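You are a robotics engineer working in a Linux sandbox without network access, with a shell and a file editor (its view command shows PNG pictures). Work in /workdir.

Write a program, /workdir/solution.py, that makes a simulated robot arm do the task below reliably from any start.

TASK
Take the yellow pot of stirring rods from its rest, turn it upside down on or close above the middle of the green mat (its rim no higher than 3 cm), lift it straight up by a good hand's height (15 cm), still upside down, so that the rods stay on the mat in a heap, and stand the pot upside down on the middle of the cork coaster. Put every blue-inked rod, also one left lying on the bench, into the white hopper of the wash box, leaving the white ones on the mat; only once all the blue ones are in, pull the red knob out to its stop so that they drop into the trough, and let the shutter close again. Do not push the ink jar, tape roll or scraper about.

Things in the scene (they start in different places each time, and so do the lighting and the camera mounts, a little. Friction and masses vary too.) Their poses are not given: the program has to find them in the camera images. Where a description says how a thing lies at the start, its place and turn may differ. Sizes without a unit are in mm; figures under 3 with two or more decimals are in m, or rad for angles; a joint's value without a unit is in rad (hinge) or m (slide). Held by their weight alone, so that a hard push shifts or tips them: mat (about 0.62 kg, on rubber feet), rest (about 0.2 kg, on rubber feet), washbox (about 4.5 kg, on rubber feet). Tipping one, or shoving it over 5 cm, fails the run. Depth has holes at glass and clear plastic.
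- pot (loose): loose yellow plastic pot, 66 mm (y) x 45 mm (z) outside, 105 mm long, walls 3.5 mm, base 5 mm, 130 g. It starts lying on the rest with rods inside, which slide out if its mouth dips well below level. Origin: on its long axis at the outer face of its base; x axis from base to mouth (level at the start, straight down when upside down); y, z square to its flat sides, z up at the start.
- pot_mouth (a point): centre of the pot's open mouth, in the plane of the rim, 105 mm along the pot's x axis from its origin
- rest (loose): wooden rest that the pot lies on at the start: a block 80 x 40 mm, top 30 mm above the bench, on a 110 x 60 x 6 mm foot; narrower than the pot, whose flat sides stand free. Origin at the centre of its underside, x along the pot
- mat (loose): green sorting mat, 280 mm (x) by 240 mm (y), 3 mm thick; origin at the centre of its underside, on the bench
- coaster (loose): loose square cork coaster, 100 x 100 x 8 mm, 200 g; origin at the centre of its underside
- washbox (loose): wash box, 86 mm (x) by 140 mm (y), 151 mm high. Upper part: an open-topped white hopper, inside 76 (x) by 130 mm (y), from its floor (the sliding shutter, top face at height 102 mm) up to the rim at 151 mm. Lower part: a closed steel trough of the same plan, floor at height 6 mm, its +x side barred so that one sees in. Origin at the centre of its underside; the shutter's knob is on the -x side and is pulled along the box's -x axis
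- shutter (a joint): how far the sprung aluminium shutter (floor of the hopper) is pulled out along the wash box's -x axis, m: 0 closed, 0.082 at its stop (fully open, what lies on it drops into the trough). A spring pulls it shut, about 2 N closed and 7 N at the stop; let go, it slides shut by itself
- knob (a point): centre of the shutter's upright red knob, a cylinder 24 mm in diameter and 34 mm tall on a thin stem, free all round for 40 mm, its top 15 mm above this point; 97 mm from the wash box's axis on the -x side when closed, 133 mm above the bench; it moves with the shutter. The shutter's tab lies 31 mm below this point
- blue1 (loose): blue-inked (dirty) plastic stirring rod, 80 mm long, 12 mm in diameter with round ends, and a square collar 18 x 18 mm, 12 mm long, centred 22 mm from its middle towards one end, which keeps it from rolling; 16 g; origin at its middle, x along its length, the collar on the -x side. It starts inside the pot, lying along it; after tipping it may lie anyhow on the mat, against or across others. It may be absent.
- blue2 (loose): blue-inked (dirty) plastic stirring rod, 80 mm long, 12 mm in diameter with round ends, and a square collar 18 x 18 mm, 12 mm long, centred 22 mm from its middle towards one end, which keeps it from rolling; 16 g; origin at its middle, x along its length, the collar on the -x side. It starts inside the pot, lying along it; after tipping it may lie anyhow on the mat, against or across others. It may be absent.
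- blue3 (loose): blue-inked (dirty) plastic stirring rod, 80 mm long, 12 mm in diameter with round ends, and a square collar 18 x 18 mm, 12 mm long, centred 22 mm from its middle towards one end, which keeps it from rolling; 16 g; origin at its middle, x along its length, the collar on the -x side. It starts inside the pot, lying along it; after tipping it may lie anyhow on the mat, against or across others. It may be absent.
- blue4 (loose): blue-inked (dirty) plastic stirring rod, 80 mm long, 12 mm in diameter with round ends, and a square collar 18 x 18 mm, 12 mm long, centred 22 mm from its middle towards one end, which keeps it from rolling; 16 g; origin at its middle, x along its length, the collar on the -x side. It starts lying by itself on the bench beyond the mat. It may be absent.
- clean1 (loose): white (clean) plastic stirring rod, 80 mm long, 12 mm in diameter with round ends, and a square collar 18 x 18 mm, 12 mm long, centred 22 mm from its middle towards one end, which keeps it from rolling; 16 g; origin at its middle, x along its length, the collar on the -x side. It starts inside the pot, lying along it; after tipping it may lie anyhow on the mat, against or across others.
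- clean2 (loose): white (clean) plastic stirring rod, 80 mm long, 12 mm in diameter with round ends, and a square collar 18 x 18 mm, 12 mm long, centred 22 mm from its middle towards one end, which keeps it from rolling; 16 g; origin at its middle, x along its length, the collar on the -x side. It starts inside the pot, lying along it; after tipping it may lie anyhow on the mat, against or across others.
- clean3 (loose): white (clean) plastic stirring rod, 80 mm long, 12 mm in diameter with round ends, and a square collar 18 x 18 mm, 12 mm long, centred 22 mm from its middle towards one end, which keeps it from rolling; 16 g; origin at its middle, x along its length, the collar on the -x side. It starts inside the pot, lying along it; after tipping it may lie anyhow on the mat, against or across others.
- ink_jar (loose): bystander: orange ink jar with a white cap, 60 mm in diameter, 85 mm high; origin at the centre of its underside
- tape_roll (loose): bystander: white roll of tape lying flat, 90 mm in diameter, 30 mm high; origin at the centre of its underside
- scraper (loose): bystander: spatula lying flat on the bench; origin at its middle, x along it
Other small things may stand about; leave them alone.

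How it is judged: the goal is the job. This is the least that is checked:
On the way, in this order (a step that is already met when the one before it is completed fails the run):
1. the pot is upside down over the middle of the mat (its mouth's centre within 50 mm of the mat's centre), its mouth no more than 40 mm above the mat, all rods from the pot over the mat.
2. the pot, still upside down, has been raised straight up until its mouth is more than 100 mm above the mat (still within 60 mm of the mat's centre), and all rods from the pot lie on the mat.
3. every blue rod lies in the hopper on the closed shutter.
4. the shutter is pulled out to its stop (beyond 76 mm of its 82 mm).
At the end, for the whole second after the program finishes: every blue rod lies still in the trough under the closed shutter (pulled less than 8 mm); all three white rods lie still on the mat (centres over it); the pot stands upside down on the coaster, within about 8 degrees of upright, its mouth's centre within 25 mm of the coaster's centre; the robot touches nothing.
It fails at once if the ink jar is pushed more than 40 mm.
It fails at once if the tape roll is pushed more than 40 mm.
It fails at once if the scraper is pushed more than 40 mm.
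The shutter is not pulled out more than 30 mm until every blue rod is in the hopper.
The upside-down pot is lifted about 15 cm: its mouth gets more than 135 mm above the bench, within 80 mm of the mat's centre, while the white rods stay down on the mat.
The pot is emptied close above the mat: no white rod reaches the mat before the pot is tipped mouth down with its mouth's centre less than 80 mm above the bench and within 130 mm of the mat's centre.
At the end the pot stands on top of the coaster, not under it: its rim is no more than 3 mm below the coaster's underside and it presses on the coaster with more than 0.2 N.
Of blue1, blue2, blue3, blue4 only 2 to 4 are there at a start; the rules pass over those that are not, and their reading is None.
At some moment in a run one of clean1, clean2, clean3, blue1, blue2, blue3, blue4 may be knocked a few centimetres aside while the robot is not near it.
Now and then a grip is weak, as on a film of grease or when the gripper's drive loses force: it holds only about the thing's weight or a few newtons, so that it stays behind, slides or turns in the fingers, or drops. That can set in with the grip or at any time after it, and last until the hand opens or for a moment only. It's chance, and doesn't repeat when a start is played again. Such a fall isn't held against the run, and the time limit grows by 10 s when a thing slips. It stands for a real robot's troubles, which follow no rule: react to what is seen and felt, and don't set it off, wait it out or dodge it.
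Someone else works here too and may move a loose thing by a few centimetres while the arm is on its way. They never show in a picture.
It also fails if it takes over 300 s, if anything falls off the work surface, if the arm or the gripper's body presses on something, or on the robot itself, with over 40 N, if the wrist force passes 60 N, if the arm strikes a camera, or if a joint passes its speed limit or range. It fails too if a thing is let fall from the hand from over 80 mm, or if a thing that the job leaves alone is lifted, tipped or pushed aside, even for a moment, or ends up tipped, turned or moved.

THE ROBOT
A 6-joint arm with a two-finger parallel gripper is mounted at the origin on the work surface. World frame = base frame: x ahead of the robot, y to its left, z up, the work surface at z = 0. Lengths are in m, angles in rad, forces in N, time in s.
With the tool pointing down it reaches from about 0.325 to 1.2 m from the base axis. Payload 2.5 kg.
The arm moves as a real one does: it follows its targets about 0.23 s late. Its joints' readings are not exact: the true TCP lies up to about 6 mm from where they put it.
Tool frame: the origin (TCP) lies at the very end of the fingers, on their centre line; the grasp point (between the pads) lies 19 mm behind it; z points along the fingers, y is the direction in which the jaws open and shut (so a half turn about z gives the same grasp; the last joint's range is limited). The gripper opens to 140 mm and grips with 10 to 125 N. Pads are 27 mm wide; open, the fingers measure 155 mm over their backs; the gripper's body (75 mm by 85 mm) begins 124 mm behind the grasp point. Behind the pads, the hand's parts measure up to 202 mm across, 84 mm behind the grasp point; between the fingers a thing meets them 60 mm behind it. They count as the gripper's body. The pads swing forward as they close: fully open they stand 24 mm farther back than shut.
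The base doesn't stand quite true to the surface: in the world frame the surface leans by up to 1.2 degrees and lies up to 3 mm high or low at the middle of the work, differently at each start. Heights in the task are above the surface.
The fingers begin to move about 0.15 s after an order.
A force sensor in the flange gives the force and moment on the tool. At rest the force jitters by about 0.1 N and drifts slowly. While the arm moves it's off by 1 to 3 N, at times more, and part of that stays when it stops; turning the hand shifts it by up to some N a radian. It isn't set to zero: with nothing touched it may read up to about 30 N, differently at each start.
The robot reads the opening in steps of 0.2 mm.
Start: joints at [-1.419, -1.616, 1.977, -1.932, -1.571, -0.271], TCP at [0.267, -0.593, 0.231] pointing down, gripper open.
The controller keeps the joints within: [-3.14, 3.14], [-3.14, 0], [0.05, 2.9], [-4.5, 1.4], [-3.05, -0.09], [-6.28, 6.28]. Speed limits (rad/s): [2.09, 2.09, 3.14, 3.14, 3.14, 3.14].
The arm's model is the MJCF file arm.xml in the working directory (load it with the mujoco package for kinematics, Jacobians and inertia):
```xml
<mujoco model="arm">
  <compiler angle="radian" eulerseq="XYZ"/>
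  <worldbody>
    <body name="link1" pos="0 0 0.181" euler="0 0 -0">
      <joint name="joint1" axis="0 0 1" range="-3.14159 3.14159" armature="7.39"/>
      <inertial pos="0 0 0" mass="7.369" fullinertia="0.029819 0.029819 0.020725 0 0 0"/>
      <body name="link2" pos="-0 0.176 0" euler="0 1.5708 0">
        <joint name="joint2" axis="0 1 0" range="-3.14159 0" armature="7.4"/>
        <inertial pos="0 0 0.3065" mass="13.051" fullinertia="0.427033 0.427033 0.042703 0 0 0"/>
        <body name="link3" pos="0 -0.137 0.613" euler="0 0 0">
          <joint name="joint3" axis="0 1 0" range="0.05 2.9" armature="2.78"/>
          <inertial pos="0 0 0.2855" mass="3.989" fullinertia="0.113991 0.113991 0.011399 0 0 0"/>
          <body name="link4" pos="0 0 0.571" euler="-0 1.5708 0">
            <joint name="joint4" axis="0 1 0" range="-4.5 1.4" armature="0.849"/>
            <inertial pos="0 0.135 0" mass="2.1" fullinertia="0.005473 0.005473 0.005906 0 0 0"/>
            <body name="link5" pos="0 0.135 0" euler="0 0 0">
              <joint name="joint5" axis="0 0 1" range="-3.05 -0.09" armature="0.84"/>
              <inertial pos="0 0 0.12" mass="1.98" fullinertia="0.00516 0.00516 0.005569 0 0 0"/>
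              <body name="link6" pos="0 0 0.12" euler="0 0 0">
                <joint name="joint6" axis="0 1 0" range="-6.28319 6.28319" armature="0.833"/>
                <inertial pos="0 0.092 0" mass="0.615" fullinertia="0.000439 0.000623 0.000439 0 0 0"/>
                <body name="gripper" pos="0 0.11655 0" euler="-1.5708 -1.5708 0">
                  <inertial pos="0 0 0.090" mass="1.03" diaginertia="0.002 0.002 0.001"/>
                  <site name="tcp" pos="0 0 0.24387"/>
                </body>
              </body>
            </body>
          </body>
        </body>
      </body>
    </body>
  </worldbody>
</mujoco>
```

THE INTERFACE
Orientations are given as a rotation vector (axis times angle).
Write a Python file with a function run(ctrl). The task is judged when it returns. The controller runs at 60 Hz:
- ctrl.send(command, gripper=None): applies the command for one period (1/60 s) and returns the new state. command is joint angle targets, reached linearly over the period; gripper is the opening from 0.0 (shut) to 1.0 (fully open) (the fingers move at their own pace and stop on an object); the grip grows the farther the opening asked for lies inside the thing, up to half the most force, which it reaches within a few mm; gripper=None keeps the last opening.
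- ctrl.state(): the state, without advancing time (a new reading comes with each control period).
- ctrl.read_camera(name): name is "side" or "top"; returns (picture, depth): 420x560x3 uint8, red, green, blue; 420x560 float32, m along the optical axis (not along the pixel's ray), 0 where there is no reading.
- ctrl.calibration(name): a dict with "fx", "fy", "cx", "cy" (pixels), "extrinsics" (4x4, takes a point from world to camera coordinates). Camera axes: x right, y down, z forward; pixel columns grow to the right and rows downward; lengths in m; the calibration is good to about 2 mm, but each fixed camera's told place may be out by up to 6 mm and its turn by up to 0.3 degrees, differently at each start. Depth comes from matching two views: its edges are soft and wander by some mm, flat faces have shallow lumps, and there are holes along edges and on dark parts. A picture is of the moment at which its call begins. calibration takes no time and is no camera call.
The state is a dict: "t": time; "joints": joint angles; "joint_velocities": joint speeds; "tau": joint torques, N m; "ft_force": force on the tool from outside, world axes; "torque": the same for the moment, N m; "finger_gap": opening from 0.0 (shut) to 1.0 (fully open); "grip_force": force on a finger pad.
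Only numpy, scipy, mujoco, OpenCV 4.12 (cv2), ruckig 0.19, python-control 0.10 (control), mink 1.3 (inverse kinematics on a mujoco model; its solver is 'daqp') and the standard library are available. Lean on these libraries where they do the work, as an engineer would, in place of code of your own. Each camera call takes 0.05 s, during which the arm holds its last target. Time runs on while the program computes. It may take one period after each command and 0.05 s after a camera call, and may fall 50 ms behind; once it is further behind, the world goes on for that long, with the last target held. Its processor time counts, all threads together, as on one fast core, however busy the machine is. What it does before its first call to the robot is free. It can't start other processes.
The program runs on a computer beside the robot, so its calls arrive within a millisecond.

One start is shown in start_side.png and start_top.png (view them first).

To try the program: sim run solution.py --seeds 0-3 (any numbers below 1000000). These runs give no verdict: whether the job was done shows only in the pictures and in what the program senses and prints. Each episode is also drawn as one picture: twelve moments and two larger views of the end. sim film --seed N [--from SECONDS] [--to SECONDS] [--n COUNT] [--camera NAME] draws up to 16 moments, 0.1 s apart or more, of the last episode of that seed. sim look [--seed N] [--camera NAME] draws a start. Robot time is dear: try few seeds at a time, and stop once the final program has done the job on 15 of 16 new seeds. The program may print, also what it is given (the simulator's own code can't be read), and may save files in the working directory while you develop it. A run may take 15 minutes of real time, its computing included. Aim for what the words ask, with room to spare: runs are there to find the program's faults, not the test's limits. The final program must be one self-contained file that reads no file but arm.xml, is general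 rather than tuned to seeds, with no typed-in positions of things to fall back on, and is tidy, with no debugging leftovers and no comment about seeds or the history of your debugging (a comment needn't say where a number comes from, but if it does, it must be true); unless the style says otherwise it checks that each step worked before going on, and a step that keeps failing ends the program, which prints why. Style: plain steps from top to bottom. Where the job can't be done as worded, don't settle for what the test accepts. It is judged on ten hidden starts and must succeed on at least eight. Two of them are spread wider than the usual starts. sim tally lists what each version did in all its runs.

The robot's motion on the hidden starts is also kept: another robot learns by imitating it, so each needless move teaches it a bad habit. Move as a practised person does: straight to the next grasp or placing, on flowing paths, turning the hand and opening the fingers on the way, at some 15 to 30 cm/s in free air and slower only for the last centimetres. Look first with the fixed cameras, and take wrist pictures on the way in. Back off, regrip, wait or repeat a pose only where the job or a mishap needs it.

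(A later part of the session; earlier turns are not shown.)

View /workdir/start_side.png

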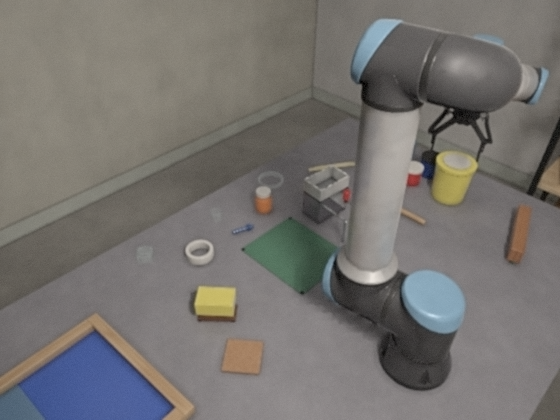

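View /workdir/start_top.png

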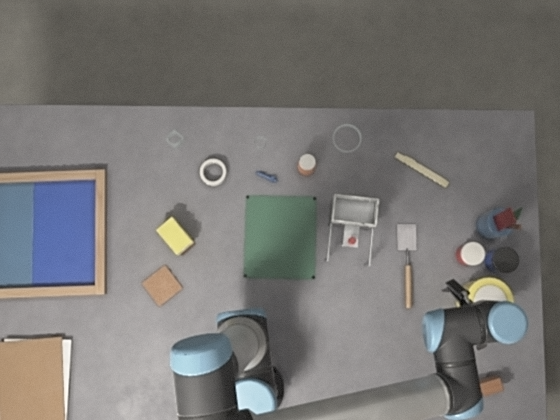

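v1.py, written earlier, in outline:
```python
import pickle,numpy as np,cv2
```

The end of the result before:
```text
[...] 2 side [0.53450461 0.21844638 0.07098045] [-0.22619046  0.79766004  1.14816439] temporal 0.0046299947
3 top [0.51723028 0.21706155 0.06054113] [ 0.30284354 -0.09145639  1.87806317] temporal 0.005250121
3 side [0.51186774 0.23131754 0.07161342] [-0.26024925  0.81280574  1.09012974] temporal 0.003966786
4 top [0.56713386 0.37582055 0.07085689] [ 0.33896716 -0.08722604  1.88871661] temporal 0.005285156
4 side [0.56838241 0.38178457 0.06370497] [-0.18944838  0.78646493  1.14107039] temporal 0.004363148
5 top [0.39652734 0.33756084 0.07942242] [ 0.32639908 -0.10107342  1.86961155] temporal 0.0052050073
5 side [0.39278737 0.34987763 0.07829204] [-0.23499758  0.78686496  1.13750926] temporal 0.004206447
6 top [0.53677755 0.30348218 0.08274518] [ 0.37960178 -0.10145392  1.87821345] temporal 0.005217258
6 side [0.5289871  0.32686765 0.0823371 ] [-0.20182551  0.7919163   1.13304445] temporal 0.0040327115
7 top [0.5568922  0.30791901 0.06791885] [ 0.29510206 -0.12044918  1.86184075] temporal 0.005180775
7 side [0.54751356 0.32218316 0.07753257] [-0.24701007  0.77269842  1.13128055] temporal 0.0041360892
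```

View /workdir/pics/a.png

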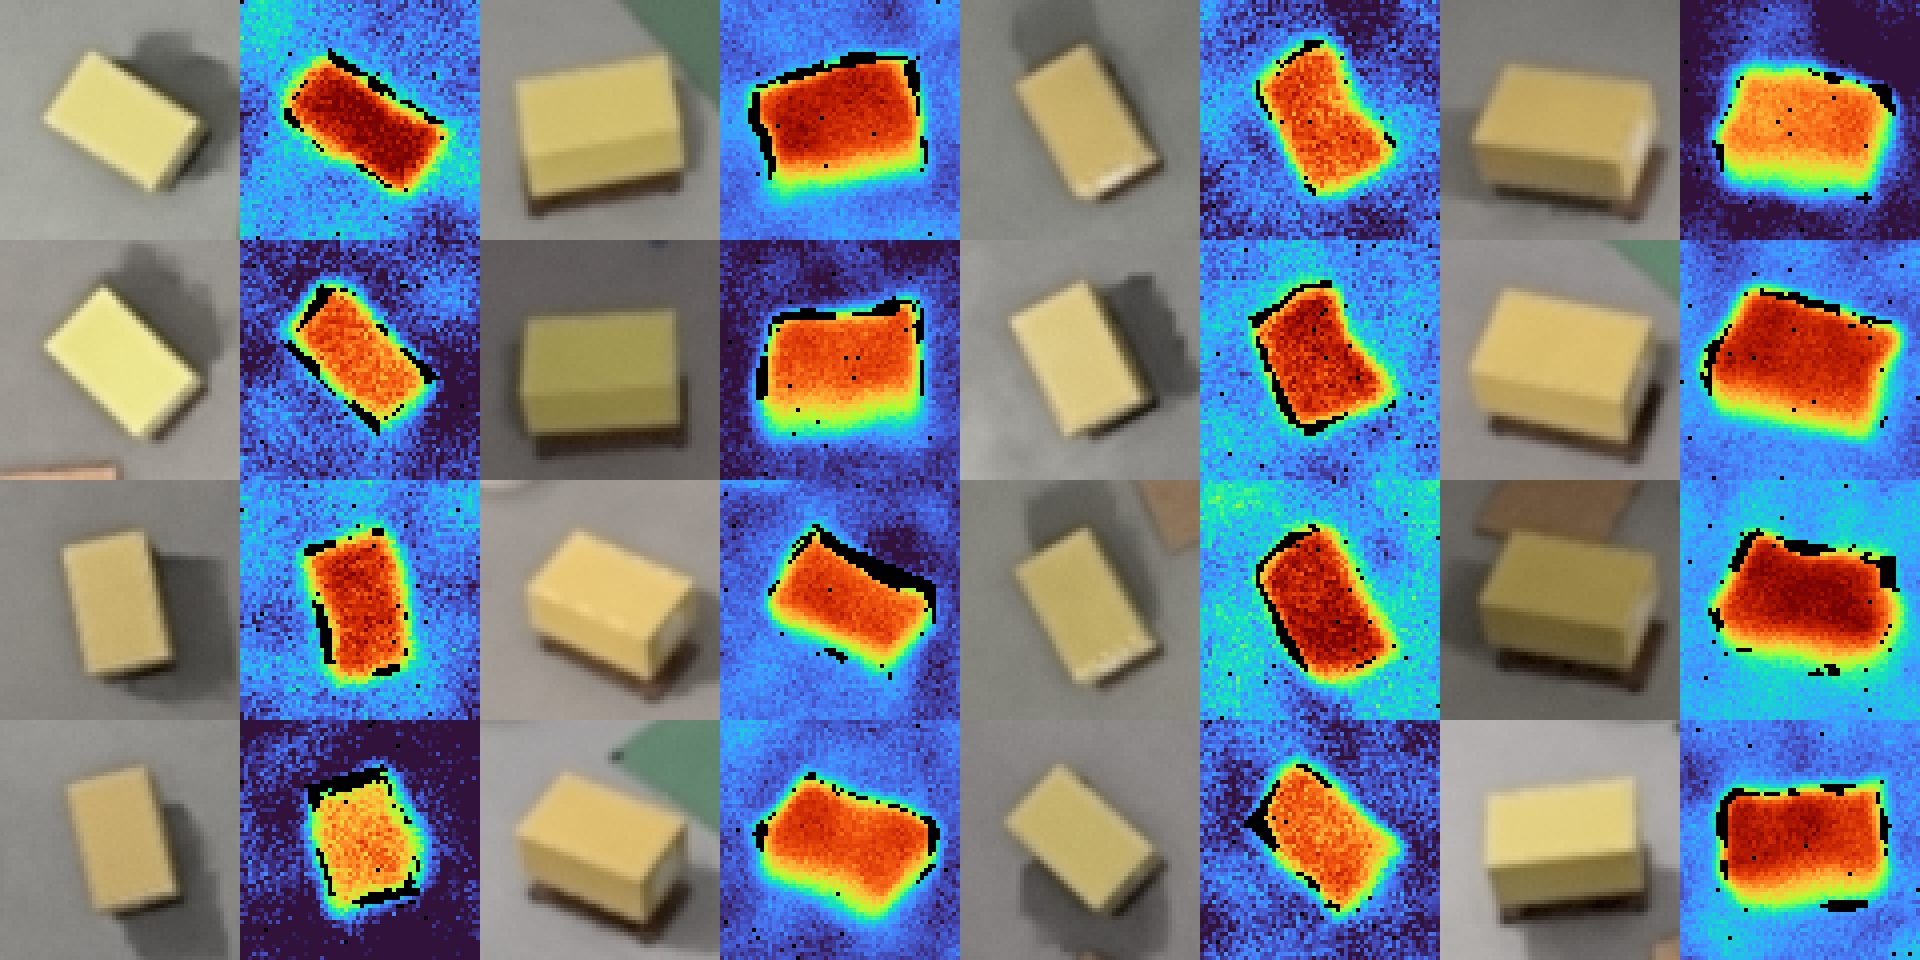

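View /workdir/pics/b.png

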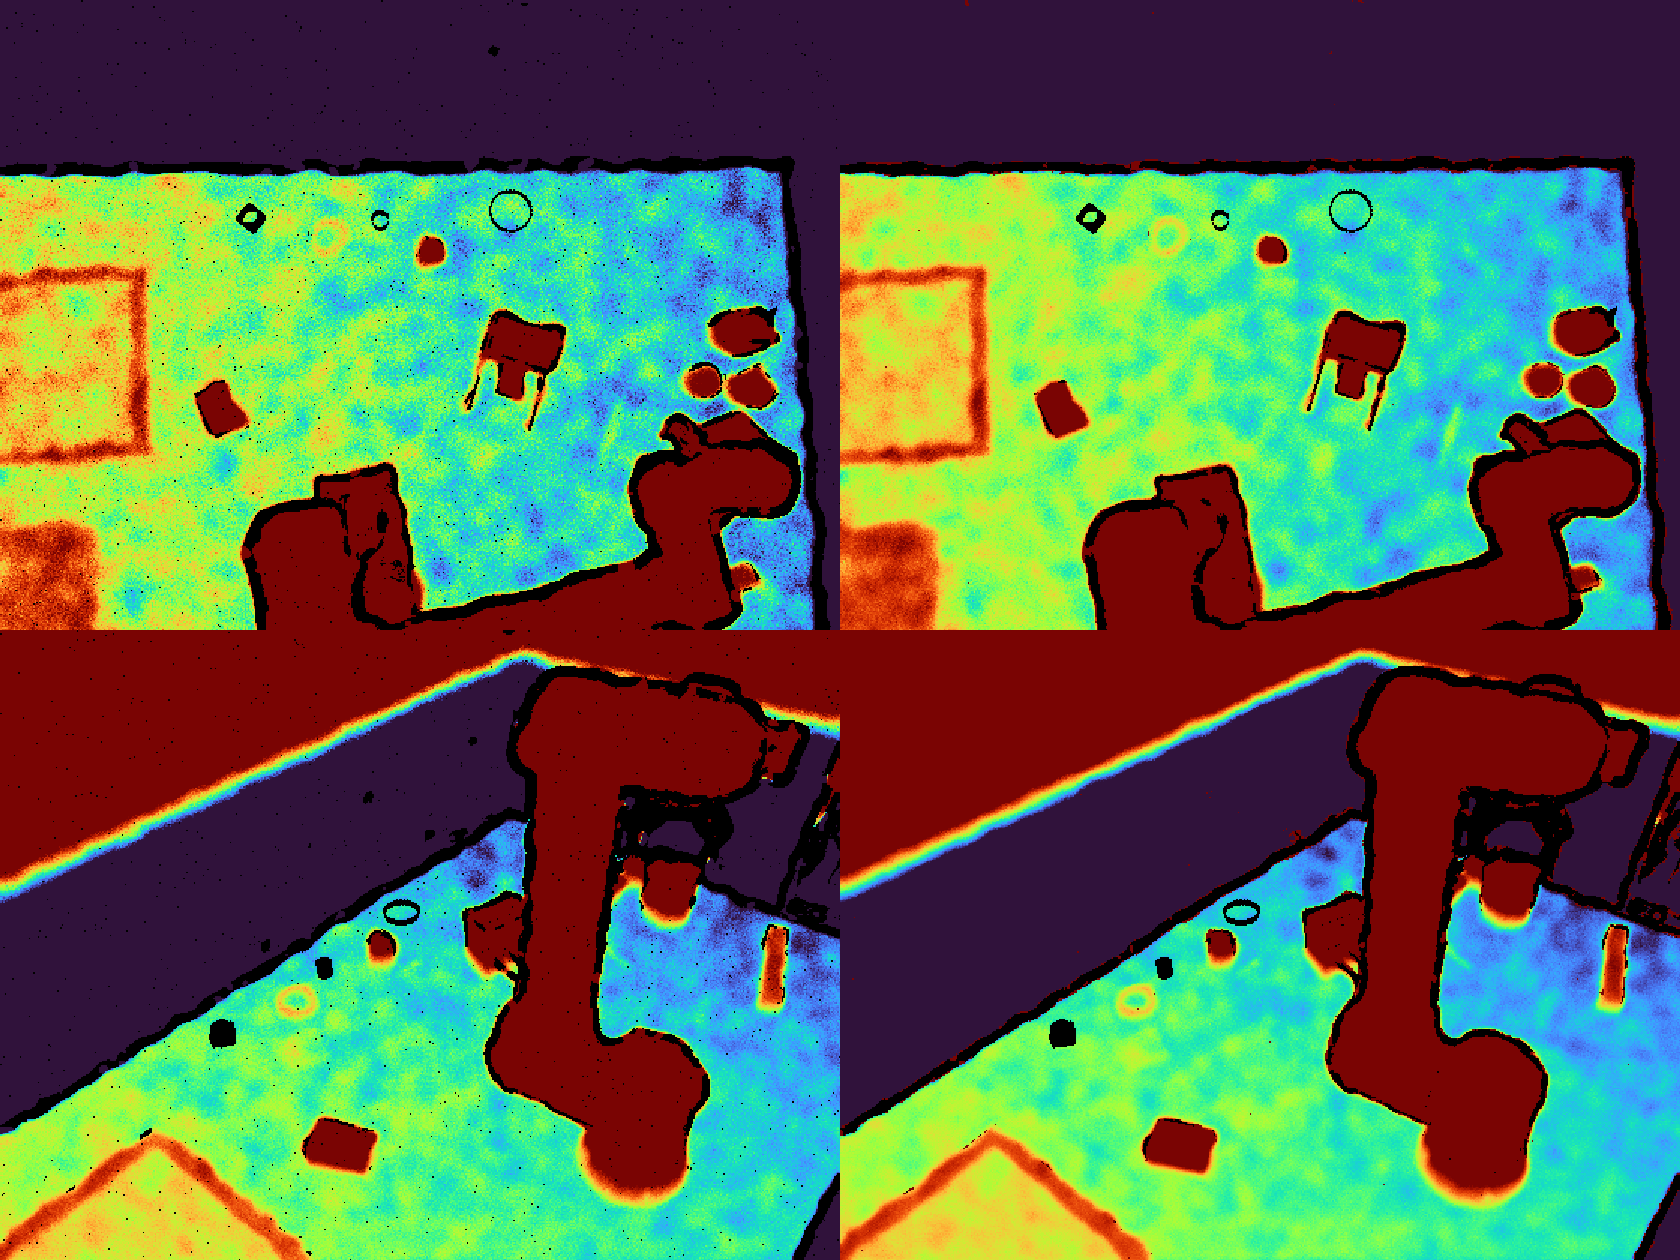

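```bash
cd /workdir; sim look --seed 2; sim look --seed 2 --camera foo; ls pics; cat > v2.py <<'E'
import pickle,numpy as np,cv2
from v1 import cloud
rows=[]
for k in (2,3,4,6):
    D=pickle.load(open(f'data/s{k}.pkl','rb')); row=[]
    for c in ('top','side'):
        rgb=D[c]['rgb'].mean(0).astype(np.uint8); d=D[c]['d'][0]
        P=cloud(d,D[c]['cal']); hsv=cv2.cvtColor(rgb,cv2.COLOR_RGB2HSV)
        m=(hsv[...,0]>18)&(hsv[...,0]<35)&(hsv[...,1]>90)&(P[...,1]>0)&(P[...,2]>.05)&(d>0)&(P[...,1]<.7)
        v,u=np.nonzero(m); u=int(np.median(u)); v=int(np.median(v))
        row+=[cv2.resize(rgb[v-25:v+25,u-25:u+25,::-1],None,fx=9,fy=9,interpolation=cv2.INTER_LANCZOS4)]
    rows.append(np.vstack(row))
cv2.imwrite('pics/a.png',np.hstack(rows))
E
python v2.py >/dev/null
```

View /workdir/pics/a.png

```text
picture: /workdir/pics/look_1.png
S0.png
S1.png
T0.png
T1.png
a.png
b.png
look_1.png
refused: cameras: side, top
```

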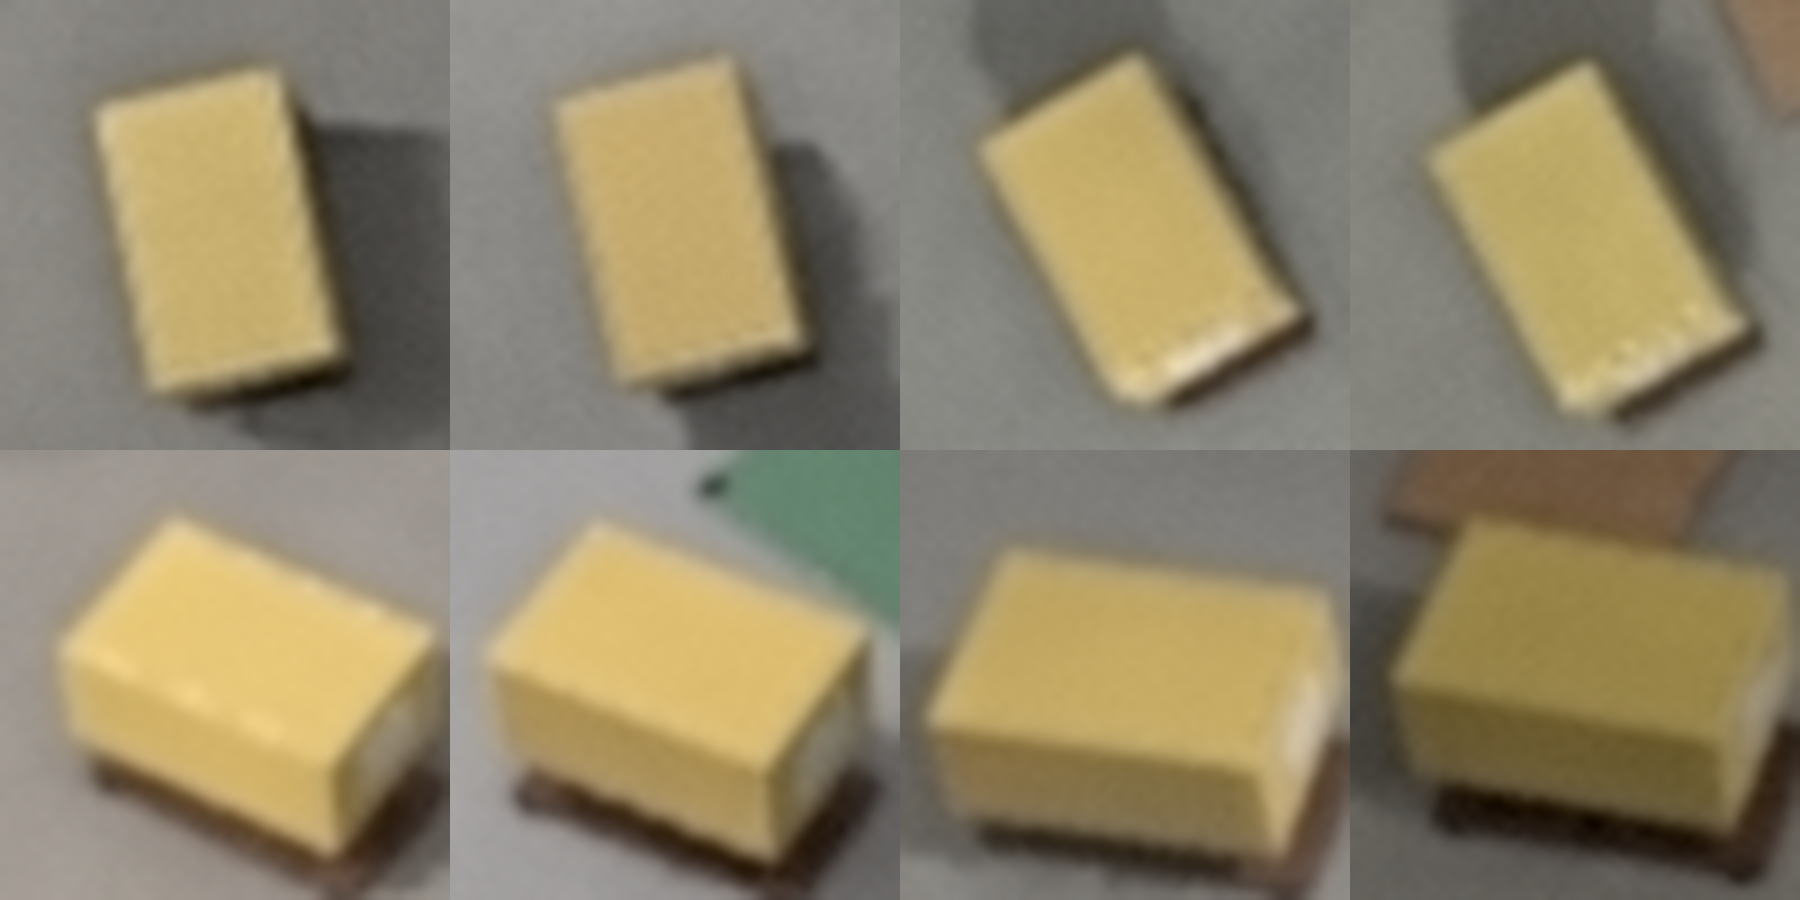

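```bash
cd /workdir; cat > kin.py <<'E'
import numpy as np, mujoco
from scipy.spatial.transform import Rotation as Rot
m=mujoco.MjModel.from_xml_path('arm.xml'); d=mujoco.MjData(m)
def fk(q):
    d.qpos[:]=q; mujoco.mj_kinematics(m,d); return d.site_xpos[0].copy(), d.site_xmat[0].reshape(3,3).copy()
def ik(p,R,q):
    q=q.copy();J=np.zeros((6,6))
    for i in range(200):
        a,B=fk(q); mujoco.mj_comPos(m,d); mujoco.mj_jacSite(m,d,J[:3],J[3:],0)
        e=np.r_[p-a,Rot.from_matrix(R@B.T).as_rotvec()]
        if np.abs(e).max()<1e-6: break
        s=np.linalg.solve(J.T@J+1e-5*np.eye(6),J.T@e); q+=s*min(1,.2/np.abs(s).max())
    return q
def ori(yaw,tilt): return (Rot.from_euler('z',yaw)*Rot.from_euler('y',np.pi-tilt)).as_matrix()
def caps(q):
    fk(q); X=lambda b,p: d.xpos[b]+d.xmat[b].reshape(3,3)@np.array(p)
    A=[(np.array([0,0,0.]),np.array([0,0,.2]),.09),(X(1,[0,0,0]),X(2,[0,.02,0]),.08),(X(2,[0,0,0]),X(2,[0,0,.55]),.06)]
    B=[(X(4,[0,-.01,0]),X(5,[0,0,0]),.05),(X(5,[0,0,-.01]),X(6,[0,0,0]),.05),(X(6,[0,-.01,0]),X(7,[0,0,.1]),.05)]
    t=np.linspace(0,1,15)[:,None]
    return min(np.linalg.norm((a+t*(b-a))[:,None]-(c+t*(e-c))[None],axis=-1).min()-r-s for a,b,r in A for c,e,s in B)
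q0=np.array([-1.419, -1.616, 1.977, -1.932, -1.571, -0.271])
if __name__=='__main__':
  print(fk(q0))
  for x,y,yaw in [(.52,.32,60),(.53,.2,12),(.39,.34,28),(.36,.2,12),(.36,.2,60),(.4,.25,35),(.4,.25,-10),(.4,.3,80)]:
    for phi in (15,25,35,45):
        a=np.radians(yaw);R=ori(a,np.radians(phi)); g=np.array([x,y,.052])-.025*np.array([np.cos(a),np.sin(a),0])
        q=ik(g+.014*R[:,2],R,np.array([0.2,-1.6,2.2,-2.2,-1.57,1.57]))
        print(x,y,yaw,phi,q.round(2),round(caps(q),3))
  for x,y,yaw in [(.42,0,0),(.42,0,40),(.42,0,-30),(.3,.35,30),(.3,.35,70),(.65,.2,30)]:
        a=np.radians(yaw);R=ori(a,np.radians(30-90)); q=ik(np.array([x,y,.08]),R,np.array([0.2,-1.6,2.2,-2.2,-1.57,1.57]))
        print(x,y,yaw,q.round(2),round(caps(q),3))
E
python kin.py
```

```text
(array([ 0.26667161, -0.59306287,  0.23129264]), array([[ 4.10315494e-01, -9.11943619e-01, -1.74993562e-04],
       [-9.11943626e-01, -4.10315453e-01, -2.26374658e-04],
       [ 1.34638363e-04,  2.52469293e-04, -9.99999959e-01]]))
0.52 0.32 60 15 [ 0.1  -1.6   2.44 -2.57 -1.36  2.21] 0.249
0.52 0.32 60 25 [-0.01 -1.62  2.54 -2.72 -1.19  2.13] 0.204
0.52 0.32 60 35 [-0.12 -1.6   2.63 -2.87 -1.02  2.05] 0.155
0.52 0.32 60 45 [-0.24 -1.53  2.72 -3.03 -0.83  1.97] 0.109
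0.53 0.2 12 15 [ 0.01 -1.68  2.55 -2.69 -1.52  2.94] 0.201
0.53 0.2 12 25 [-0.03 -1.69  2.66 -2.97 -1.47  2.93] 0.136
0.53 0.2 12 35 [-0.07 -1.61  2.78 -3.33 -1.41  2.91] 0.074
0.53 0.2 12 45 [-0.12 -1.39  2.87 -3.82 -1.34  2.91] 0.023
0.39 0.34 28 15 [ 0.34 -1.79  2.62 -2.67 -1.53  3.  ] 0.157
0.39 0.34 28 25 [ 0.31 -1.8   2.74 -2.95 -1.5   2.98] 0.091
0.39 0.34 28 35 [ 0.27 -1.71  2.86 -3.32 -1.45  2.97] 0.027
0.39 0.34 28 45 [ 0.23 -1.4   2.96 -3.91 -1.39  2.95] -0.026
0.36 0.2 12 15 [ 0.01 -2.12  2.77 -2.48 -1.52  2.95] 0.067
0.36 0.2 12 25 [-0.05 -2.24  2.89 -2.64 -1.46  2.9 ] 0.001
0.36 0.2 12 35 [-0.16 -2.43  3.01 -2.73 -1.36  2.83] -0.063
0.36 0.2 12 45 [-0.61 -3.81  2.96 -1.32 -1.03  2.49] -0.06
0.36 0.2 60 15 [-0.26 -2.12  2.73 -2.25 -1.32  1.85] 0.093
0.36 0.2 60 25 [-0.49 -2.28  2.8  -2.11 -1.13  1.61] 0.053
0.36 0.2 60 35 [-0.75 -2.44  2.84 -1.82 -0.98  1.29] 0.028
0.36 0.2 60 45 [-1.02 -2.53  2.86 -1.45 -0.9   0.92] -0.01
0.4 0.25 35 15 [ 0.03 -1.94  2.7  -2.55 -1.43  2.58] 0.114
0.4 0.25 35 25 [-0.09 -2.03  2.82 -2.7  -1.3   2.49] 0.045
0.4 0.25 35 35 [-0.26 -2.13  2.94 -2.8  -1.12  2.37] -0.026
0.4 0.25 35 45 [-0.54 -2.57  3.04 -2.43 -0.87  2.13] -0.08
0.4 0.25 -10 15 [ 0.3  -1.83  2.64 -2.62 -1.69  3.6 ] 0.147
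0.4 0.25 -10 25 [ 0.38 -1.79  2.72 -2.88 -1.8   3.65] 0.102
0.4 0.25 -10 35 [ 0.48 -1.67  2.79 -3.2  -1.93  3.7 ] 0.065
0.4 0.25 -10 45 [ 0.58 -1.44  2.84 -3.6  -2.08  3.73] 0.043
0.4 0.3 80 15 [ 0.03 -1.81  2.58 -2.39 -1.31  1.79] 0.183
0.4 0.3 80 25 [-0.12 -1.85  2.64 -2.39 -1.14  1.63] 0.145
0.4 0.3 80 35 [-0.27 -1.86  2.7  -2.34 -0.96  1.45] 0.114
0.4 0.3 80 45 [-0.42 -1.84  2.74 -2.24 -0.81  1.24] 0.091
0.42 0 0 [-0.24 -1.19  1.93 -1.28 -1.78  3.02] 0.394
0.42 0 40 [ 0.04 -1.25  2.04 -1.42 -2.13  2.77] 0.382
0.42 0 -30 [-0.47 -1.22  1.98 -1.28 -1.53  3.17] 0.368
0.3 0.35 30 [ 0.5  -1.15  1.86 -1.24 -1.6   3.13] 0.408
0.3 0.35 70 [ 0.78 -1.15  1.88 -1.3  -1.95  2.91] 0.426
0.65 0.2 30 [ 0.19 -0.84  1.34 -1.05 -1.86  2.97] 0.47
```

```bash
cd /workdir; cat > v3.py <<'E'
import pickle,numpy as np,cv2
from scipy.optimize import least_squares
def cloud(d,cal):
    v,u=np.mgrid[:420,:560]
    P=np.stack([(u-cal['cx'])/cal['fx']*d,(v-cal['cy'])/cal['fy']*d,d],-1)
    E=np.linalg.inv(cal['extrinsics']); return P@E[:3,:3].T+E[:3,3]
rows=[]
for k in range(8):
    D=pickle.load(open(f'data/s{k}.pkl','rb')); row=[]
    for c in ('top','side'):
        rgb=D[c]['rgb'].mean(0); d=D[c]['d'].mean(0); ok=(D[c]['d']>0).all(0); P=cloud(d,D[c]['cal'])
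        m=ok&(P[...,0]>.1)&(P[...,0]<.9)&(abs(P[...,1])<.6)&(abs(P[...,2])<.03)
        Q=P[m];A=np.c_[Q[:,0]-.5,Q[:,1],np.ones(len(Q))];w=np.ones(len(Q),bool)
        for i in range(4):
            p=np.linalg.lstsq(A[w],Q[w,2],rcond=None)[0]; r=Q[:,2]-A@p; w=abs(r)<2.2*r[w].std()
        print(k,c,(p*1000).round(1),r[w].std().round(4),np.median(rgb[m],0),D[c]['rgb'].astype(float).std(0,ddof=1)[m].mean(0).round(1), D[c]['rgb'].mean((1,2,3)).round(1))
        g=rgb/np.median(rgb[m],0)
        hsv=cv2.cvtColor((g*.4).astype(np.float32),cv2.COLOR_RGB2HSV)
        if c=='top':
            v=np.dstack([hsv[...,0],np.clip(hsv[...,1]*2,0,1),np.ones_like(d)]).astype(np.float32)
            rows.append((cv2.cvtColor(v,cv2.COLOR_HSV2BGR)*255).astype(np.uint8)[90:350,90:470])
D=pickle.load(open(f'data/s2.pkl','rb'))
np.set_printoptions(linewidth=200)
print(D['top']['rgb'].mean(0)[185:197,260].T.round())
print(D['top']['rgb'].mean(0)[260,243:256].T.round())
print(D['top']['rgb'].mean(0)[230,172:208].T.round())
cv2.imwrite('pics/a.png',np.vstack([np.hstack(rows[:4]),np.hstack(rows[4:])]))
E
python v3.py
```

```text
0 top [-0.3 14.4  6.8] 0.0044 [136.  137.  131.5] [1.9 1.9 1.9] [118.9 118.9 118.9 118.9]
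0 side [-5.7 13.7  1.5] 0.0032 [139.5 137.5 134. ] [1.6 1.6 1.6] [115.2 115.2 115.2 115.2]
1 top [-17.6   4.2  -2.9] 0.0044 [141.5  138.75 133.  ] [1.9 1.9 1.9] [121. 121. 121. 121.]
1 side [-19.1  -0.8  -3.7] 0.003 [96. 91. 90.] [2.1 2.1 2.1] [94.1 94.1 94.1 94.1]
2 top [ 6.9 13.3  0.8] 0.0045 [116.   114.   109.75] [2. 2. 2.] [105.2 105.2 105.2 105.2]
2 side [ 7.2 17.1 -3.8] 0.0034 [152.5  145.75 140.  ] [1.5 1.5 1.5] [125.6 125.6 125.6 125.6]
3 top [ 19.    3.5 -12.2] 0.0044 [124.   123.25 121.25] [2. 2. 2.] [106.3 106.3 106.3 106.3]
3 side [20.1  1.2 -0.8] 0.0034 [154.5  151.75 152.  ] [1.4 1.4 1.4] [122.9 122.9 122.9 122.9]
4 top [-14.4  -4.1   3.8] 0.0046 [123.5  125.75 118.75] [2. 2. 2.] [111.5 111.5 111.5 111.5]
4 side [-15.6  -0.3  -7. ] 0.0034 [128.5  127.5  122.75] [1.6 1.7 1.6] [121.7 121.7 121.7 121.7]
5 top [ 0.1 18.   3.2] 0.0043 [120.  122.5 116.5] [2. 2. 2.] [105.8 105.8 105.8 105.8]
5 side [ 0.9 19.4 -1.1] 0.003 [140.25 135.75 134.5 ] [1.6 1.6 1.6] [123.2 123.2 123.2 123.2]
6 top [-15.    1.1  13.3] 0.0043 [126.  124.5 119. ] [2. 2. 2.] [103.5 103.5 103.5 103.5]
6 side [-10.3   3.7  12.5] 0.0029 [99.5  95.75 92.5 ] [2.1 2.1 2.1] [92.9 92.9 92.9 92.9]
7 top [11.7 17.5 -7.1] 0.0044 [123.5  120.25 119.75] [2. 2. 2.] [110.6 110.6 110.6 110.6]
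7 side [ 8.4 18.3 -0.4] 0.0032 [157.5 153.5 153.5] [1.4 1.4 1.4] [121.1 121.1 121.1 121.1]
[[114. 114. 114. 109.  98.  82.  70.  65.  65.  84.  99. 107.]
 [112. 113. 113. 110. 100.  86.  76.  70.  70.  87. 100. 107.]
 [108. 110. 112. 111. 106.  97.  90.  85.  81.  93. 101. 106.]]
[[117. 116. 115. 116. 113. 104.  89.  82.  82.  79.  79.  79.  78.]
 [115. 115. 114. 116. 115. 110.  99.  96.  98.  97.  97.  98.  97.]
 [111. 111. 110. 112. 109. 102.  89.  84.  84.  83.  83.  83.  82.]]
[[136. 135. 134. 133. 130. 128. 138. 177. 195. 200. 200. 200. 199. 199. 199. 198. 200. 198. 200. 200. 199. 200. 198. 198. 200. 198. 196. 189. 141.  90.  62.  64.  66.  71.  72.  71.]
 [133. 132. 131. 130. 126. 121. 128. 162. 177. 178. 178. 177. 176. 176. 176. 174. 176. 175. 176. 176. 175. 176. 174. 174. 177. 176. 175. 171. 126.  79.  54.  59.  63.  68.  70.  69.]
 [127. 127. 125. 122. 116. 105. 102. 126. 130. 124. 118. 115. 112. 112. 112. 111. 112. 111. 112. 113. 111. 113. 110. 112. 114. 115. 119. 122.  88.  52.  37.  49.  57.  64.  66.  66.]]
```

```bash
cd /workdir; mkdir -p src; cat > src/a_head.py <<'E'
"""Tip the pot of rods out on the mat, stand it on the coaster and drop the blue rods into the wash box.

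Positions are in the bench frame: the robot's frame, levelled so that the bench is z = 0.
A hand pose is (x, y, z, yaw, tilt) of the TCP: the jaws open level and square to the heading `yaw`,
and the fingers point down, swung towards that heading by `tilt`.
"""
import itertools
import time

import cv2
import mujoco
import numpy as np
import ruckig
from scipy.optimize import least_squares
from scipy.spatial.transform import Rotation

cv2.setNumThreads(1)

DT = 1 / 60
UP = np.array([0.0, 0.0, 1.0])

# Sizes from the task, m.
MAX_GAP = 0.140
GRASP_BACK = 0.019
POT_SIZE = np.array([0.105, 0.066, 0.045])
REST_TOP = 0.030
MAT_SIZE = np.array([0.280, 0.240, 0.003])
COASTER_SIZE = np.array([0.100, 0.100, 0.008])
HOPPER_FLOOR, HOPPER_RIM = 0.102, 0.151
KNOB_X, KNOB_Z, KNOB_TOP, KNOB_RADIUS = -0.097, 0.133, 0.148, 0.012
SHUTTER_TRAVEL = 0.082
ROD_HALF, ROD_RADIUS, COLLAR_AT = 0.040, 0.006, -0.022


class Failure(Exception):
    """A step did not work and cannot be put right."""


# ---------------------------------------------------------------- geometry

def heading(yaw):
    return np.array([np.cos(yaw), np.sin(yaw), 0.0])


def turn(yaw, tilt=0.0):
    """Axes whose x points along `yaw`, raised by `tilt`, with y level."""
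    c, s, ct, st = np.cos(yaw), np.sin(yaw), np.cos(tilt), np.sin(tilt)
    return np.array([[c * ct, -s, -c * st], [s * ct, c, -s * st], [st, 0.0, ct]])


def hand_axes(pose):
    return turn(pose[3], pose[4]) * [1, -1, -1]


def nearest_angle(angle, to, period=np.pi):
    return to + (angle - to + period / 2) % period - period / 2


def corners(size):
    return np.array(list(itertools.product((-0.5, 0.5), repeat=3))) * size


def raised(pose, by):
    return pose + [0, 0, by, 0, 0]
E
cat > src/b_cam.py <<'E'


# ---------------------------------------------------------------- cameras

class Camera:
    """A fixed camera, with its pose in the bench frame."""

    def __init__(self, ctrl, name):
        cal = ctrl.calibration(name)
        self.name = name
        self.focal = np.array([cal["fx"], cal["fy"]])
        self.centre = np.array([cal["cx"], cal["cy"]])
        pose = np.linalg.inv(cal["extrinsics"])
        self.axes, self.place = pose[:3, :3], pose[:3, 3]
        self.grid = self.rays(np.dstack(np.meshgrid(np.arange(560), np.arange(420)))).astype(np.float32)

    def rays(self, pixels):
        flat = (np.asarray(pixels) - self.centre) / self.focal
        return np.concatenate([flat, np.ones_like(flat[..., :1])], axis=-1)

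    def project(self, points):
        local = (points - self.place) @ self.axes
        return local[..., :2] / local[..., 2:] * self.focal + self.centre

    def at_height(self, pixels, z):
        rays = self.rays(pixels) @ self.axes.T
        return self.place + rays * (z - self.place[2]) / rays[..., 2:]

    def cloud(self, depth):
        return (self.grid * depth[..., None]) @ self.axes.T.astype(np.float32) + self.place.astype(np.float32)

    def bench_plane(self, rgb, depth):
        """Normal of the bench and a point on it; also takes the bench's colour as the neutral grey."""
        points = self.cloud(depth)
        bench = (depth > 0) & in_work_area(points) & (np.abs(points[..., 2]) < 0.035)
        self.grey = np.median(rgb[bench], axis=0).astype(np.float32)
        points = points[bench][::5]
        rows = np.c_[points[:, :2] - WORK_MIDDLE, np.ones(len(points))]
        keep = np.ones(len(points), bool)
        for _ in range(4):
            plane = np.linalg.lstsq(rows[keep], points[keep, 2], rcond=None)[0]
            error = points[:, 2] - rows @ plane
            keep = np.abs(error) < 2.2 * error[keep].std()
        normal = np.r_[-plane[:2], 1.0]
        return normal / np.linalg.norm(normal), np.r_[WORK_MIDDLE, plane[2]]


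WORK_MIDDLE = np.array([0.5, 0.0])


def in_work_area(points):
    return (np.abs(points[..., 0] - WORK_MIDDLE[0]) < 0.42) & (np.abs(points[..., 1]) < 0.58)


def expose(ctrl, name, frames):
    """Mean picture and mean depth of several frames."""
    pictures, depths = zip(*[ctrl.read_camera(name) for _ in range(frames)])
    readings = sum((depth > 0).astype(np.float32) for depth in depths)
    return sum(p.astype(np.float32) for p in pictures) / frames, sum(depths) / np.maximum(readings, 1)


class View:
    """A picture with colours relative to the bench's grey, and the pixels that the arm hides."""

    def __init__(self, camera, rgb, depth):
        self.camera = camera
        self.rgb = rgb / camera.grey
        self.depth = depth
        self.points = camera.cloud(depth)
        tall = ((self.points[..., 2] > 0.21) & (depth > 0)).astype(np.uint8)
        self.hidden = cv2.dilate(cv2.morphologyEx(tall, cv2.MORPH_OPEN, np.ones((3, 3))), np.ones((15, 15)))

    def window(self, points, margin):
        """Slices of the picture around some points, and the slices' first pixel."""
        pixels = self.camera.project(points).reshape(-1, 2)
        low = np.clip(pixels.min(0) - margin, 0, (556, 416)).astype(int)
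        high = np.clip(pixels.max(0) + margin, low + 4, (560, 420)).astype(int)
        return np.s_[low[1]:high[1], low[0]:high[0]], low


# Colour tests: each is above 1 on its own kind of thing.

def yellow(r, g, b):
    return np.minimum((g - b) / (g + 0.15) / 0.17, (g - b) / np.maximum(r - g, 0.01) / 1.2)


def green(r, g, b):
    return (g - (r + b) / 2) / (g + 0.05) / 0.10


def cork(r, g, b):
    return np.minimum((r - b) / (r + 0.1) / 0.19, (r - g) / (r + 0.1) / 0.10)


def red(r, g, b):
    return (r - 1.6 * g + 0.6 * b) / (r + 0.1) / 0.20


def blue(r, g, b):
    return (b - np.maximum(r, g)) / (b + 0.1) / 0.06


def blobs(view, colour, z):
    """Patches of a colour in the work area, taken to lie at height z: (area, centre, sides, yaw of long side)."""
    mask = (colour(*cv2.split(view.rgb)) > 1) & (view.hidden == 0)
    found = []
    for contour in cv2.findContours(mask.astype(np.uint8), cv2.RETR_EXTERNAL, cv2.CHAIN_APPROX_NONE)[0]:
        if len(contour) < 10:
            continue
        points = view.camera.at_height(contour[:, 0], z)[:, :2].astype(np.float32)
        centre, sides, angle = cv2.minAreaRect(points)
        if in_work_area(np.array(centre)):
            yaw = np.radians(angle + 90 * (sides[1] > sides[0]))
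            found.append((cv2.contourArea(points), np.array(centre), np.sort(sides)[::-1], yaw))
    return found


def outline(view, colour, near, margin=12):
    """Sub-pixel edge points of the largest patch of a colour around the points `near`, away from the arm."""
    zoom = 3
    window, origin = view.window(near, margin)
    score = cv2.resize(colour(*cv2.split(view.rgb[window])), None, fx=zoom, fy=zoom)
    hidden = cv2.resize(view.hidden[window], None, fx=zoom, fy=zoom, interpolation=cv2.INTER_NEAREST)
    mask = ((score > 1) & (hidden == 0)).astype(np.uint8)
    contours = cv2.findContours(mask, cv2.RETR_EXTERNAL, cv2.CHAIN_APPROX_NONE)[0]
    if not contours:
        return np.zeros((0, 2))
    edge = max(contours, key=cv2.contourArea)[::zoom, 0]
    hidden[[0, -1]] = hidden[:, [0, -1]] = 1
    edge = edge[cv2.dilate(hidden, np.ones((7, 7)))[edge[:, 1], edge[:, 0]] == 0]
    return (edge + 0.5) / zoom - 0.5 + origin


def outside_by(pixels, shape):
    """Signed distance of pixels from the convex hull of the pixels `shape`."""
    hull = shape[cv2.convexHull(shape.astype(np.float32), returnPoints=False)[:, 0]]
    edges = np.roll(hull, -1, axis=0) - hull
    normals = edges[:, ::-1] * [1, -1] / (np.linalg.norm(edges, axis=1, keepdims=True) + 1e-9)
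    return (pixels @ normals.T - (hull * normals).sum(1)).max(1)


def fit_outline(views, colour, shape, guess, spread, margin=12):
    """Fit the parameters of a convex shape to its outline in the views.

    `shape` turns parameters into corner points, `spread` says how far each may be from `guess`.
    Returns the parameters and the share of the shape's outline that was seen to agree.
    """
    guess, spread = np.asarray(guess, float), np.asarray(spread, float)
    edges = [outline(view, colour, shape(guess), margin) for view in views]

    def errors(steps):
        points = shape(guess + steps * spread)
        return [outside_by(edge, view.camera.project(points)) for view, edge in zip(views, edges)]

    steps = np.zeros(len(guess))
    for loss, scale in (("soft_l1", 2.0), ("cauchy", 0.8)):
        steps = least_squares(lambda s: np.concatenate(errors(s) + [s]), steps, loss=loss, f_scale=scale,
                              max_nfev=12, ftol=1e-3).x
    fitted = guess + steps * spread
    length = sum(cv2.arcLength(cv2.convexHull(view.camera.project(shape(fitted)).astype(np.float32)), True)
                 for view in views)
    return fitted, 1.1 * sum((np.abs(error) < 1.3).sum() for error in errors(steps)) / length


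def slab(size, base=0.0):
    """Shape of a box that lies flat at height `base`; its parameters are x, y and yaw."""
    return lambda p: corners(size) @ turn(p[2]).T + [p[0], p[1], base + size[2] / 2]


def find_slab(view, colour, size, base, what):
    """Search the whole work area for a box of known colour and size."""
    found = [b for b in blobs(view, colour, base + size[2]) if b[0] > 0.5 * size[0] * size[1]]
    if found:
        _, centre, sides, yaw = min(found, key=lambda b: np.abs(b[2] - size[:2]).sum())
        pose, seen = fit_outline([view], colour, slab(size, base), [*centre, yaw], [0.02, 0.02, 0.3])
        if seen > 0.35:
            return pose
    raise Failure(f"the {what} is not to be seen")


def level_cameras(cameras, exposures):
    """Move the cameras into the bench frame; returns its axes and origin in the robot's frame."""
    planes = [camera.bench_plane(*exposure) for camera, exposure in zip(cameras, exposures)]
    normal, middle = np.mean(planes, axis=0)
    axes = Rotation.align_vectors([normal], [UP])[0].as_matrix()
    origin = middle - axes @ np.r_[WORK_MIDDLE, 0.0]
    for camera, (own_normal, own_middle) in zip(cameras, planes):
        height = (camera.place - own_middle) @ own_normal
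        camera.axes = axes.T @ Rotation.align_vectors([normal], [own_normal])[0].as_matrix() @ camera.axes
        camera.place = np.r_[(axes.T @ (camera.place - origin))[:2], height]
    return axes, origin


def align_cameras(top, side, mat):
    """Slide the two cameras along the bench until they agree on the mat; returns the mat's pose."""
    seen, _ = fit_outline([side], green, slab(MAT_SIZE), mat, [0.01, 0.01, 0.004])
    agreed = (mat + seen) / 2
    for camera, own in ((top.camera, mat), (side.camera, seen)):
        spin = turn(agreed[2] - own[2])
        camera.axes = spin @ camera.axes
        camera.place = spin @ (camera.place - [*own[:2], 0]) + [*agreed[:2], 0]
    return agreed
E
cat > t1.py <<'E'
import pickle,time
exec(open('src/a_head.py').read()+open('src/b_cam.py').read())
np.set_printoptions(precision=4,suppress=True,linewidth=200)
class C:
    def __init__(s,D): s.D=D
    def calibration(s,n): return s.D[n]['cal']
for k in range(8):
    D=pickle.load(open(f'data/s{k}.pkl','rb')); t=time.process_time()
    cams=[Camera(C(D),n) for n in ('top','side')]
    ex=[(D[n]['rgb'][:2].mean(0).astype(np.float32),D[n]['d'][0]) for n in ('top','side')]
    level_cameras(cams,ex); top,side=[View(c,*e) for c,e in zip(cams,ex)]
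    mat=find_slab(top,green,MAT_SIZE,0,'mat'); m2=align_cameras(top,side,mat)
    print(k,'mat',m2,(m2-mat),time.process_time()-t)
    for nm,col,size,base in (('mat',green,MAT_SIZE,0),('pot',yellow,POT_SIZE,.03),('cork',cork,COASTER_SIZE,0)):
        p=find_slab(top,col,size,base,nm)
        a,sa=fit_outline([top],col,slab(size,base),p,[.02,.02,.3]); b,sb=fit_outline([side],col,slab(size,base),p,[.02,.02,.3])
        sz=[fit_outline([v],col,lambda p:slab(np.r_[p[3:5],size[2]],base)(p),np.r_[p,size[:2]],[.02,.02,.3,.02,.02])[0][3:]-size[:2] for v in (top,side)]
        print('   ',nm,a,(b-a),round(sa,2),round(sb,2),*sz)
    print('   red',[(round(b[0]*1e6),b[1],b[2]) for b in blobs(top,red,.148)]);print('   blue',[(round(b[0]*1e6),b[1],b[2]) for b in blobs(top,blue,.01)])
E
python t1.py
```

```text
0 mat [0.4998 0.106  2.9883] [-0.0051 -0.0006  0.0071] 0.05094414199999997
    mat [0.4998 0.106  2.9884] [0.0001 0.0001 0.0055] 0.51 0.49 [-0.0098 -0.0094] [-0.0088 -0.0068]
    pot [0.5187 0.3185 0.9914] [-0.0013  0.0061 -0.0109] 0.72 0.68 [-0.003   0.0059] [0.0047 0.0076]
    cork [0.3467 0.3707 1.1827] [ 0.0066  0.0055 -0.042 ] 0.87 0.9 [-0.0046 -0.0036] [-0.0024 -0.0044]
   red [(328, array([ 0.4158, -0.2488]), array([0.0214, 0.0182])), (0, array([0.5429, 0.5129]), array([0.0155, 0.    ])), (44, array([0.6459, 0.5675]), array([0.0186, 0.0031])), (204, array([0.6113, 0.5334]), array([0.0796, 0.034 ]))]
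   blue []
1 mat [ 0.5822 -0.0736  0.1375] [ 0.0027 -0.0049 -0.0017] 0.040336484999999866
    mat [ 0.5822 -0.0736  0.1375] [-0.     -0.     -0.0022] 1.0 0.91 [-0.0055 -0.0052] [-0.0003 -0.0004]
    pot [0.5081 0.2968 0.7666] [-0.0052  0.0055 -0.0657] 0.65 0.59 [0.0015 0.0075] [0.0071 0.0121]
    cork [0.3715 0.3595 0.0579] [-0.0004  0.0005 -0.0057] 1.02 0.84 [ 0.0017 -0.0002] [0.0007 0.0002]
   red [(275, array([ 0.4526, -0.3203]), array([0.02  , 0.0174]))]
   blue [(1713, array([0.6225, 0.1261]), array([0.0834, 0.0287]))]
2 mat [ 0.4555 -0.1091  3.0224] [-0.0019 -0.0028  0.0015] 0.04311592400000008
    mat [ 0.4555 -0.1094  3.0225] [0.     0.0005 0.006 ] 0.78 0.54 [-0.0067 -0.0069] [-0.0075 -0.0058]
    pot [0.5358 0.202  0.2193] [ 0.0062  0.0062 -0.0027] 1.0 0.79 [0.0049 0.0029] [0.0001 0.0061]
    cork [0.349  0.3138 1.0837] [ 0.0057  0.0036 -0.0047] 0.88 0.97 [-0.0002 -0.0022] [ 0.0003 -0.0023]
   red [(325, array([ 0.4062, -0.3372]), array([0.021 , 0.0205]))]
   blue [(1471, array([ 0.6842, -0.0326]), array([0.08  , 0.0255]))]
3 mat [ 0.4915 -0.0001  0.0259] [-0.0018  0.0017  0.0001] 0.03752703599999996
    mat [ 0.4915 -0.0001  0.0259] [-0.      0.      0.0008] 1.03 0.72 [-0.0051 -0.0055] [-0.0047 -0.0051]
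    pot [0.5204 0.2187 0.296 ] [ 0.0011  0.0026 -0.0422] 0.98 0.9 [0.0019 0.0013] [-0.0036  0.0041]
    cork [0.5094 0.4001 0.2125] [ 0.0013 -0.0007  0.0118] 0.96 0.79 [-0.0023 -0.0037] [-0.0034 -0.0047]
   red [(324, array([ 0.5081, -0.349 ]), array([0.0189, 0.0188]))]
   blue []
4 mat [ 0.4099 -0.074   3.0156] [ 0.0036 -0.0079  0.0024] 0.03989340500000016
    mat [ 0.4099 -0.074   3.0159] [-0.     0.     0.004] 0.47 0.44 [-0.0122 -0.0111] [-0.0105 -0.0078]
    pot [0.5743 0.3733 0.5422] [-0.0035  0.0107  0.0107] 0.79 0.73 [-0.0047  0.0008] [-0.0012  0.0058]
    cork [0.4221 0.2715 0.0731] [-0.0011  0.0111  0.0223] 1.0 0.78 [-0.0015 -0.0032] [-0.0037 -0.0038]
   red [(10, array([0.45  , 0.5025]), array([0.0156, 0.0031])), (356, array([ 0.5233, -0.23  ]), array([0.0223, 0.0198]))]
   blue [(1662, array([ 0.6172, -0.087 ]), array([0.0813, 0.0275]))]
5 mat [0.4197 0.1067 3.0498] [-0.0008  0.0002  0.0303] 0.04088673400000009
    mat [0.4196 0.1067 3.0497] [0.0001 0.     0.0003] 0.46 0.8 [-0.0107 -0.0103] [-0.0022 -0.0025]
    pot [0.3915 0.3391 0.4872] [ 0.0161  0.0049 -0.0417] 0.9 0.65 [ 0.0003 -0.0009] [-0.0014  0.0065]
    cork [0.6731 0.2132 1.2004] [ 0.0069 -0.0129 -0.0636] 0.92 0.91 [-0.0009 -0.0006] [-0.001  -0.0038]
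   red [(349, array([ 0.4418, -0.2708]), array([0.0217, 0.0184])), (24, array([0.4916, 0.5572]), array([0.0191, 0.0089])), (140, array([ 0.6949, -0.0961]), array([0.032, 0.01 ]))]
   blue [(1864, array([ 0.6793, -0.1318]), array([0.0844, 0.0309]))]
6 mat [0.4486 0.052  3.1247] [-0.0043  0.0023 -0.018 ] 0.04074276500000007
    mat [0.4487 0.0519 3.1241] [-0.0001  0.     -0.0009] 0.5 0.74 [-0.0107 -0.01  ] [-0.0043 -0.0043]
    pot [0.5402 0.3097 0.5152] [-0.0023  0.0034  0.0202] 0.9 0.43 [0.0046 0.0011] [-0.      0.0152]
    cork [0.6523 0.2236 1.9746] [-0.0012  0.0121  0.0613] 0.52 0.67 [-0.0069 -0.0075] [-0.0131 -0.0035]
   red [(32, array([0.3721, 0.5214]), array([0.0126, 0.008 ])), (37, array([0.3756, 0.541 ]), array([0.0212, 0.0118])), (274, array([ 0.4824, -0.2997]), array([0.0185, 0.0184])), (72, array([0.5407, 0.5326]), array([0.0216, 0.0092])), (24, array([0.561 , 0.5612]), array([0.0185, 0.0092])), (48, array([0.578 , 0.5419]), array([0.0173, 0.0122])), (29, array([0.6026, 0.5346]), array([0.0242, 0.0124])), (19, array([0.617 , 0.5345]), array([0.0124, 0.0063])), (24, array([0.6109, 0.5557]), array([0.0188, 0.0062])), (44, array([0.6547, 0.5174]), array([0.0132, 0.0124]))]
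   blue [(888, array([ 0.6199, -0.0162]), array([0.0722, 0.0197]))]
7 mat [0.476  0.0465 3.0646] [ 0.0027  0.0007 -0.0006] 0.04207037400000013
    mat [0.4761 0.0465 3.063 ] [ 0.0015 -0.0003 -0.0063] 0.62 0.6 [-0.007  -0.0063] [-0.0065 -0.0066]
    pot [0.5587 0.3128 0.8386] [-0.0004  0.0032  0.0802] 0.81 0.98 [-0.0007  0.0049] [-0.0015  0.0064]
    cork [0.4048 0.2911 2.6614] [ 0.0026  0.0046 -0.002 ] 0.84 0.87 [-0.0019 -0.0041] [-0.0045 -0.0044]
   red [(382, array([ 0.4193, -0.1764]), array([0.0248, 0.0205]))]
   blue []
```

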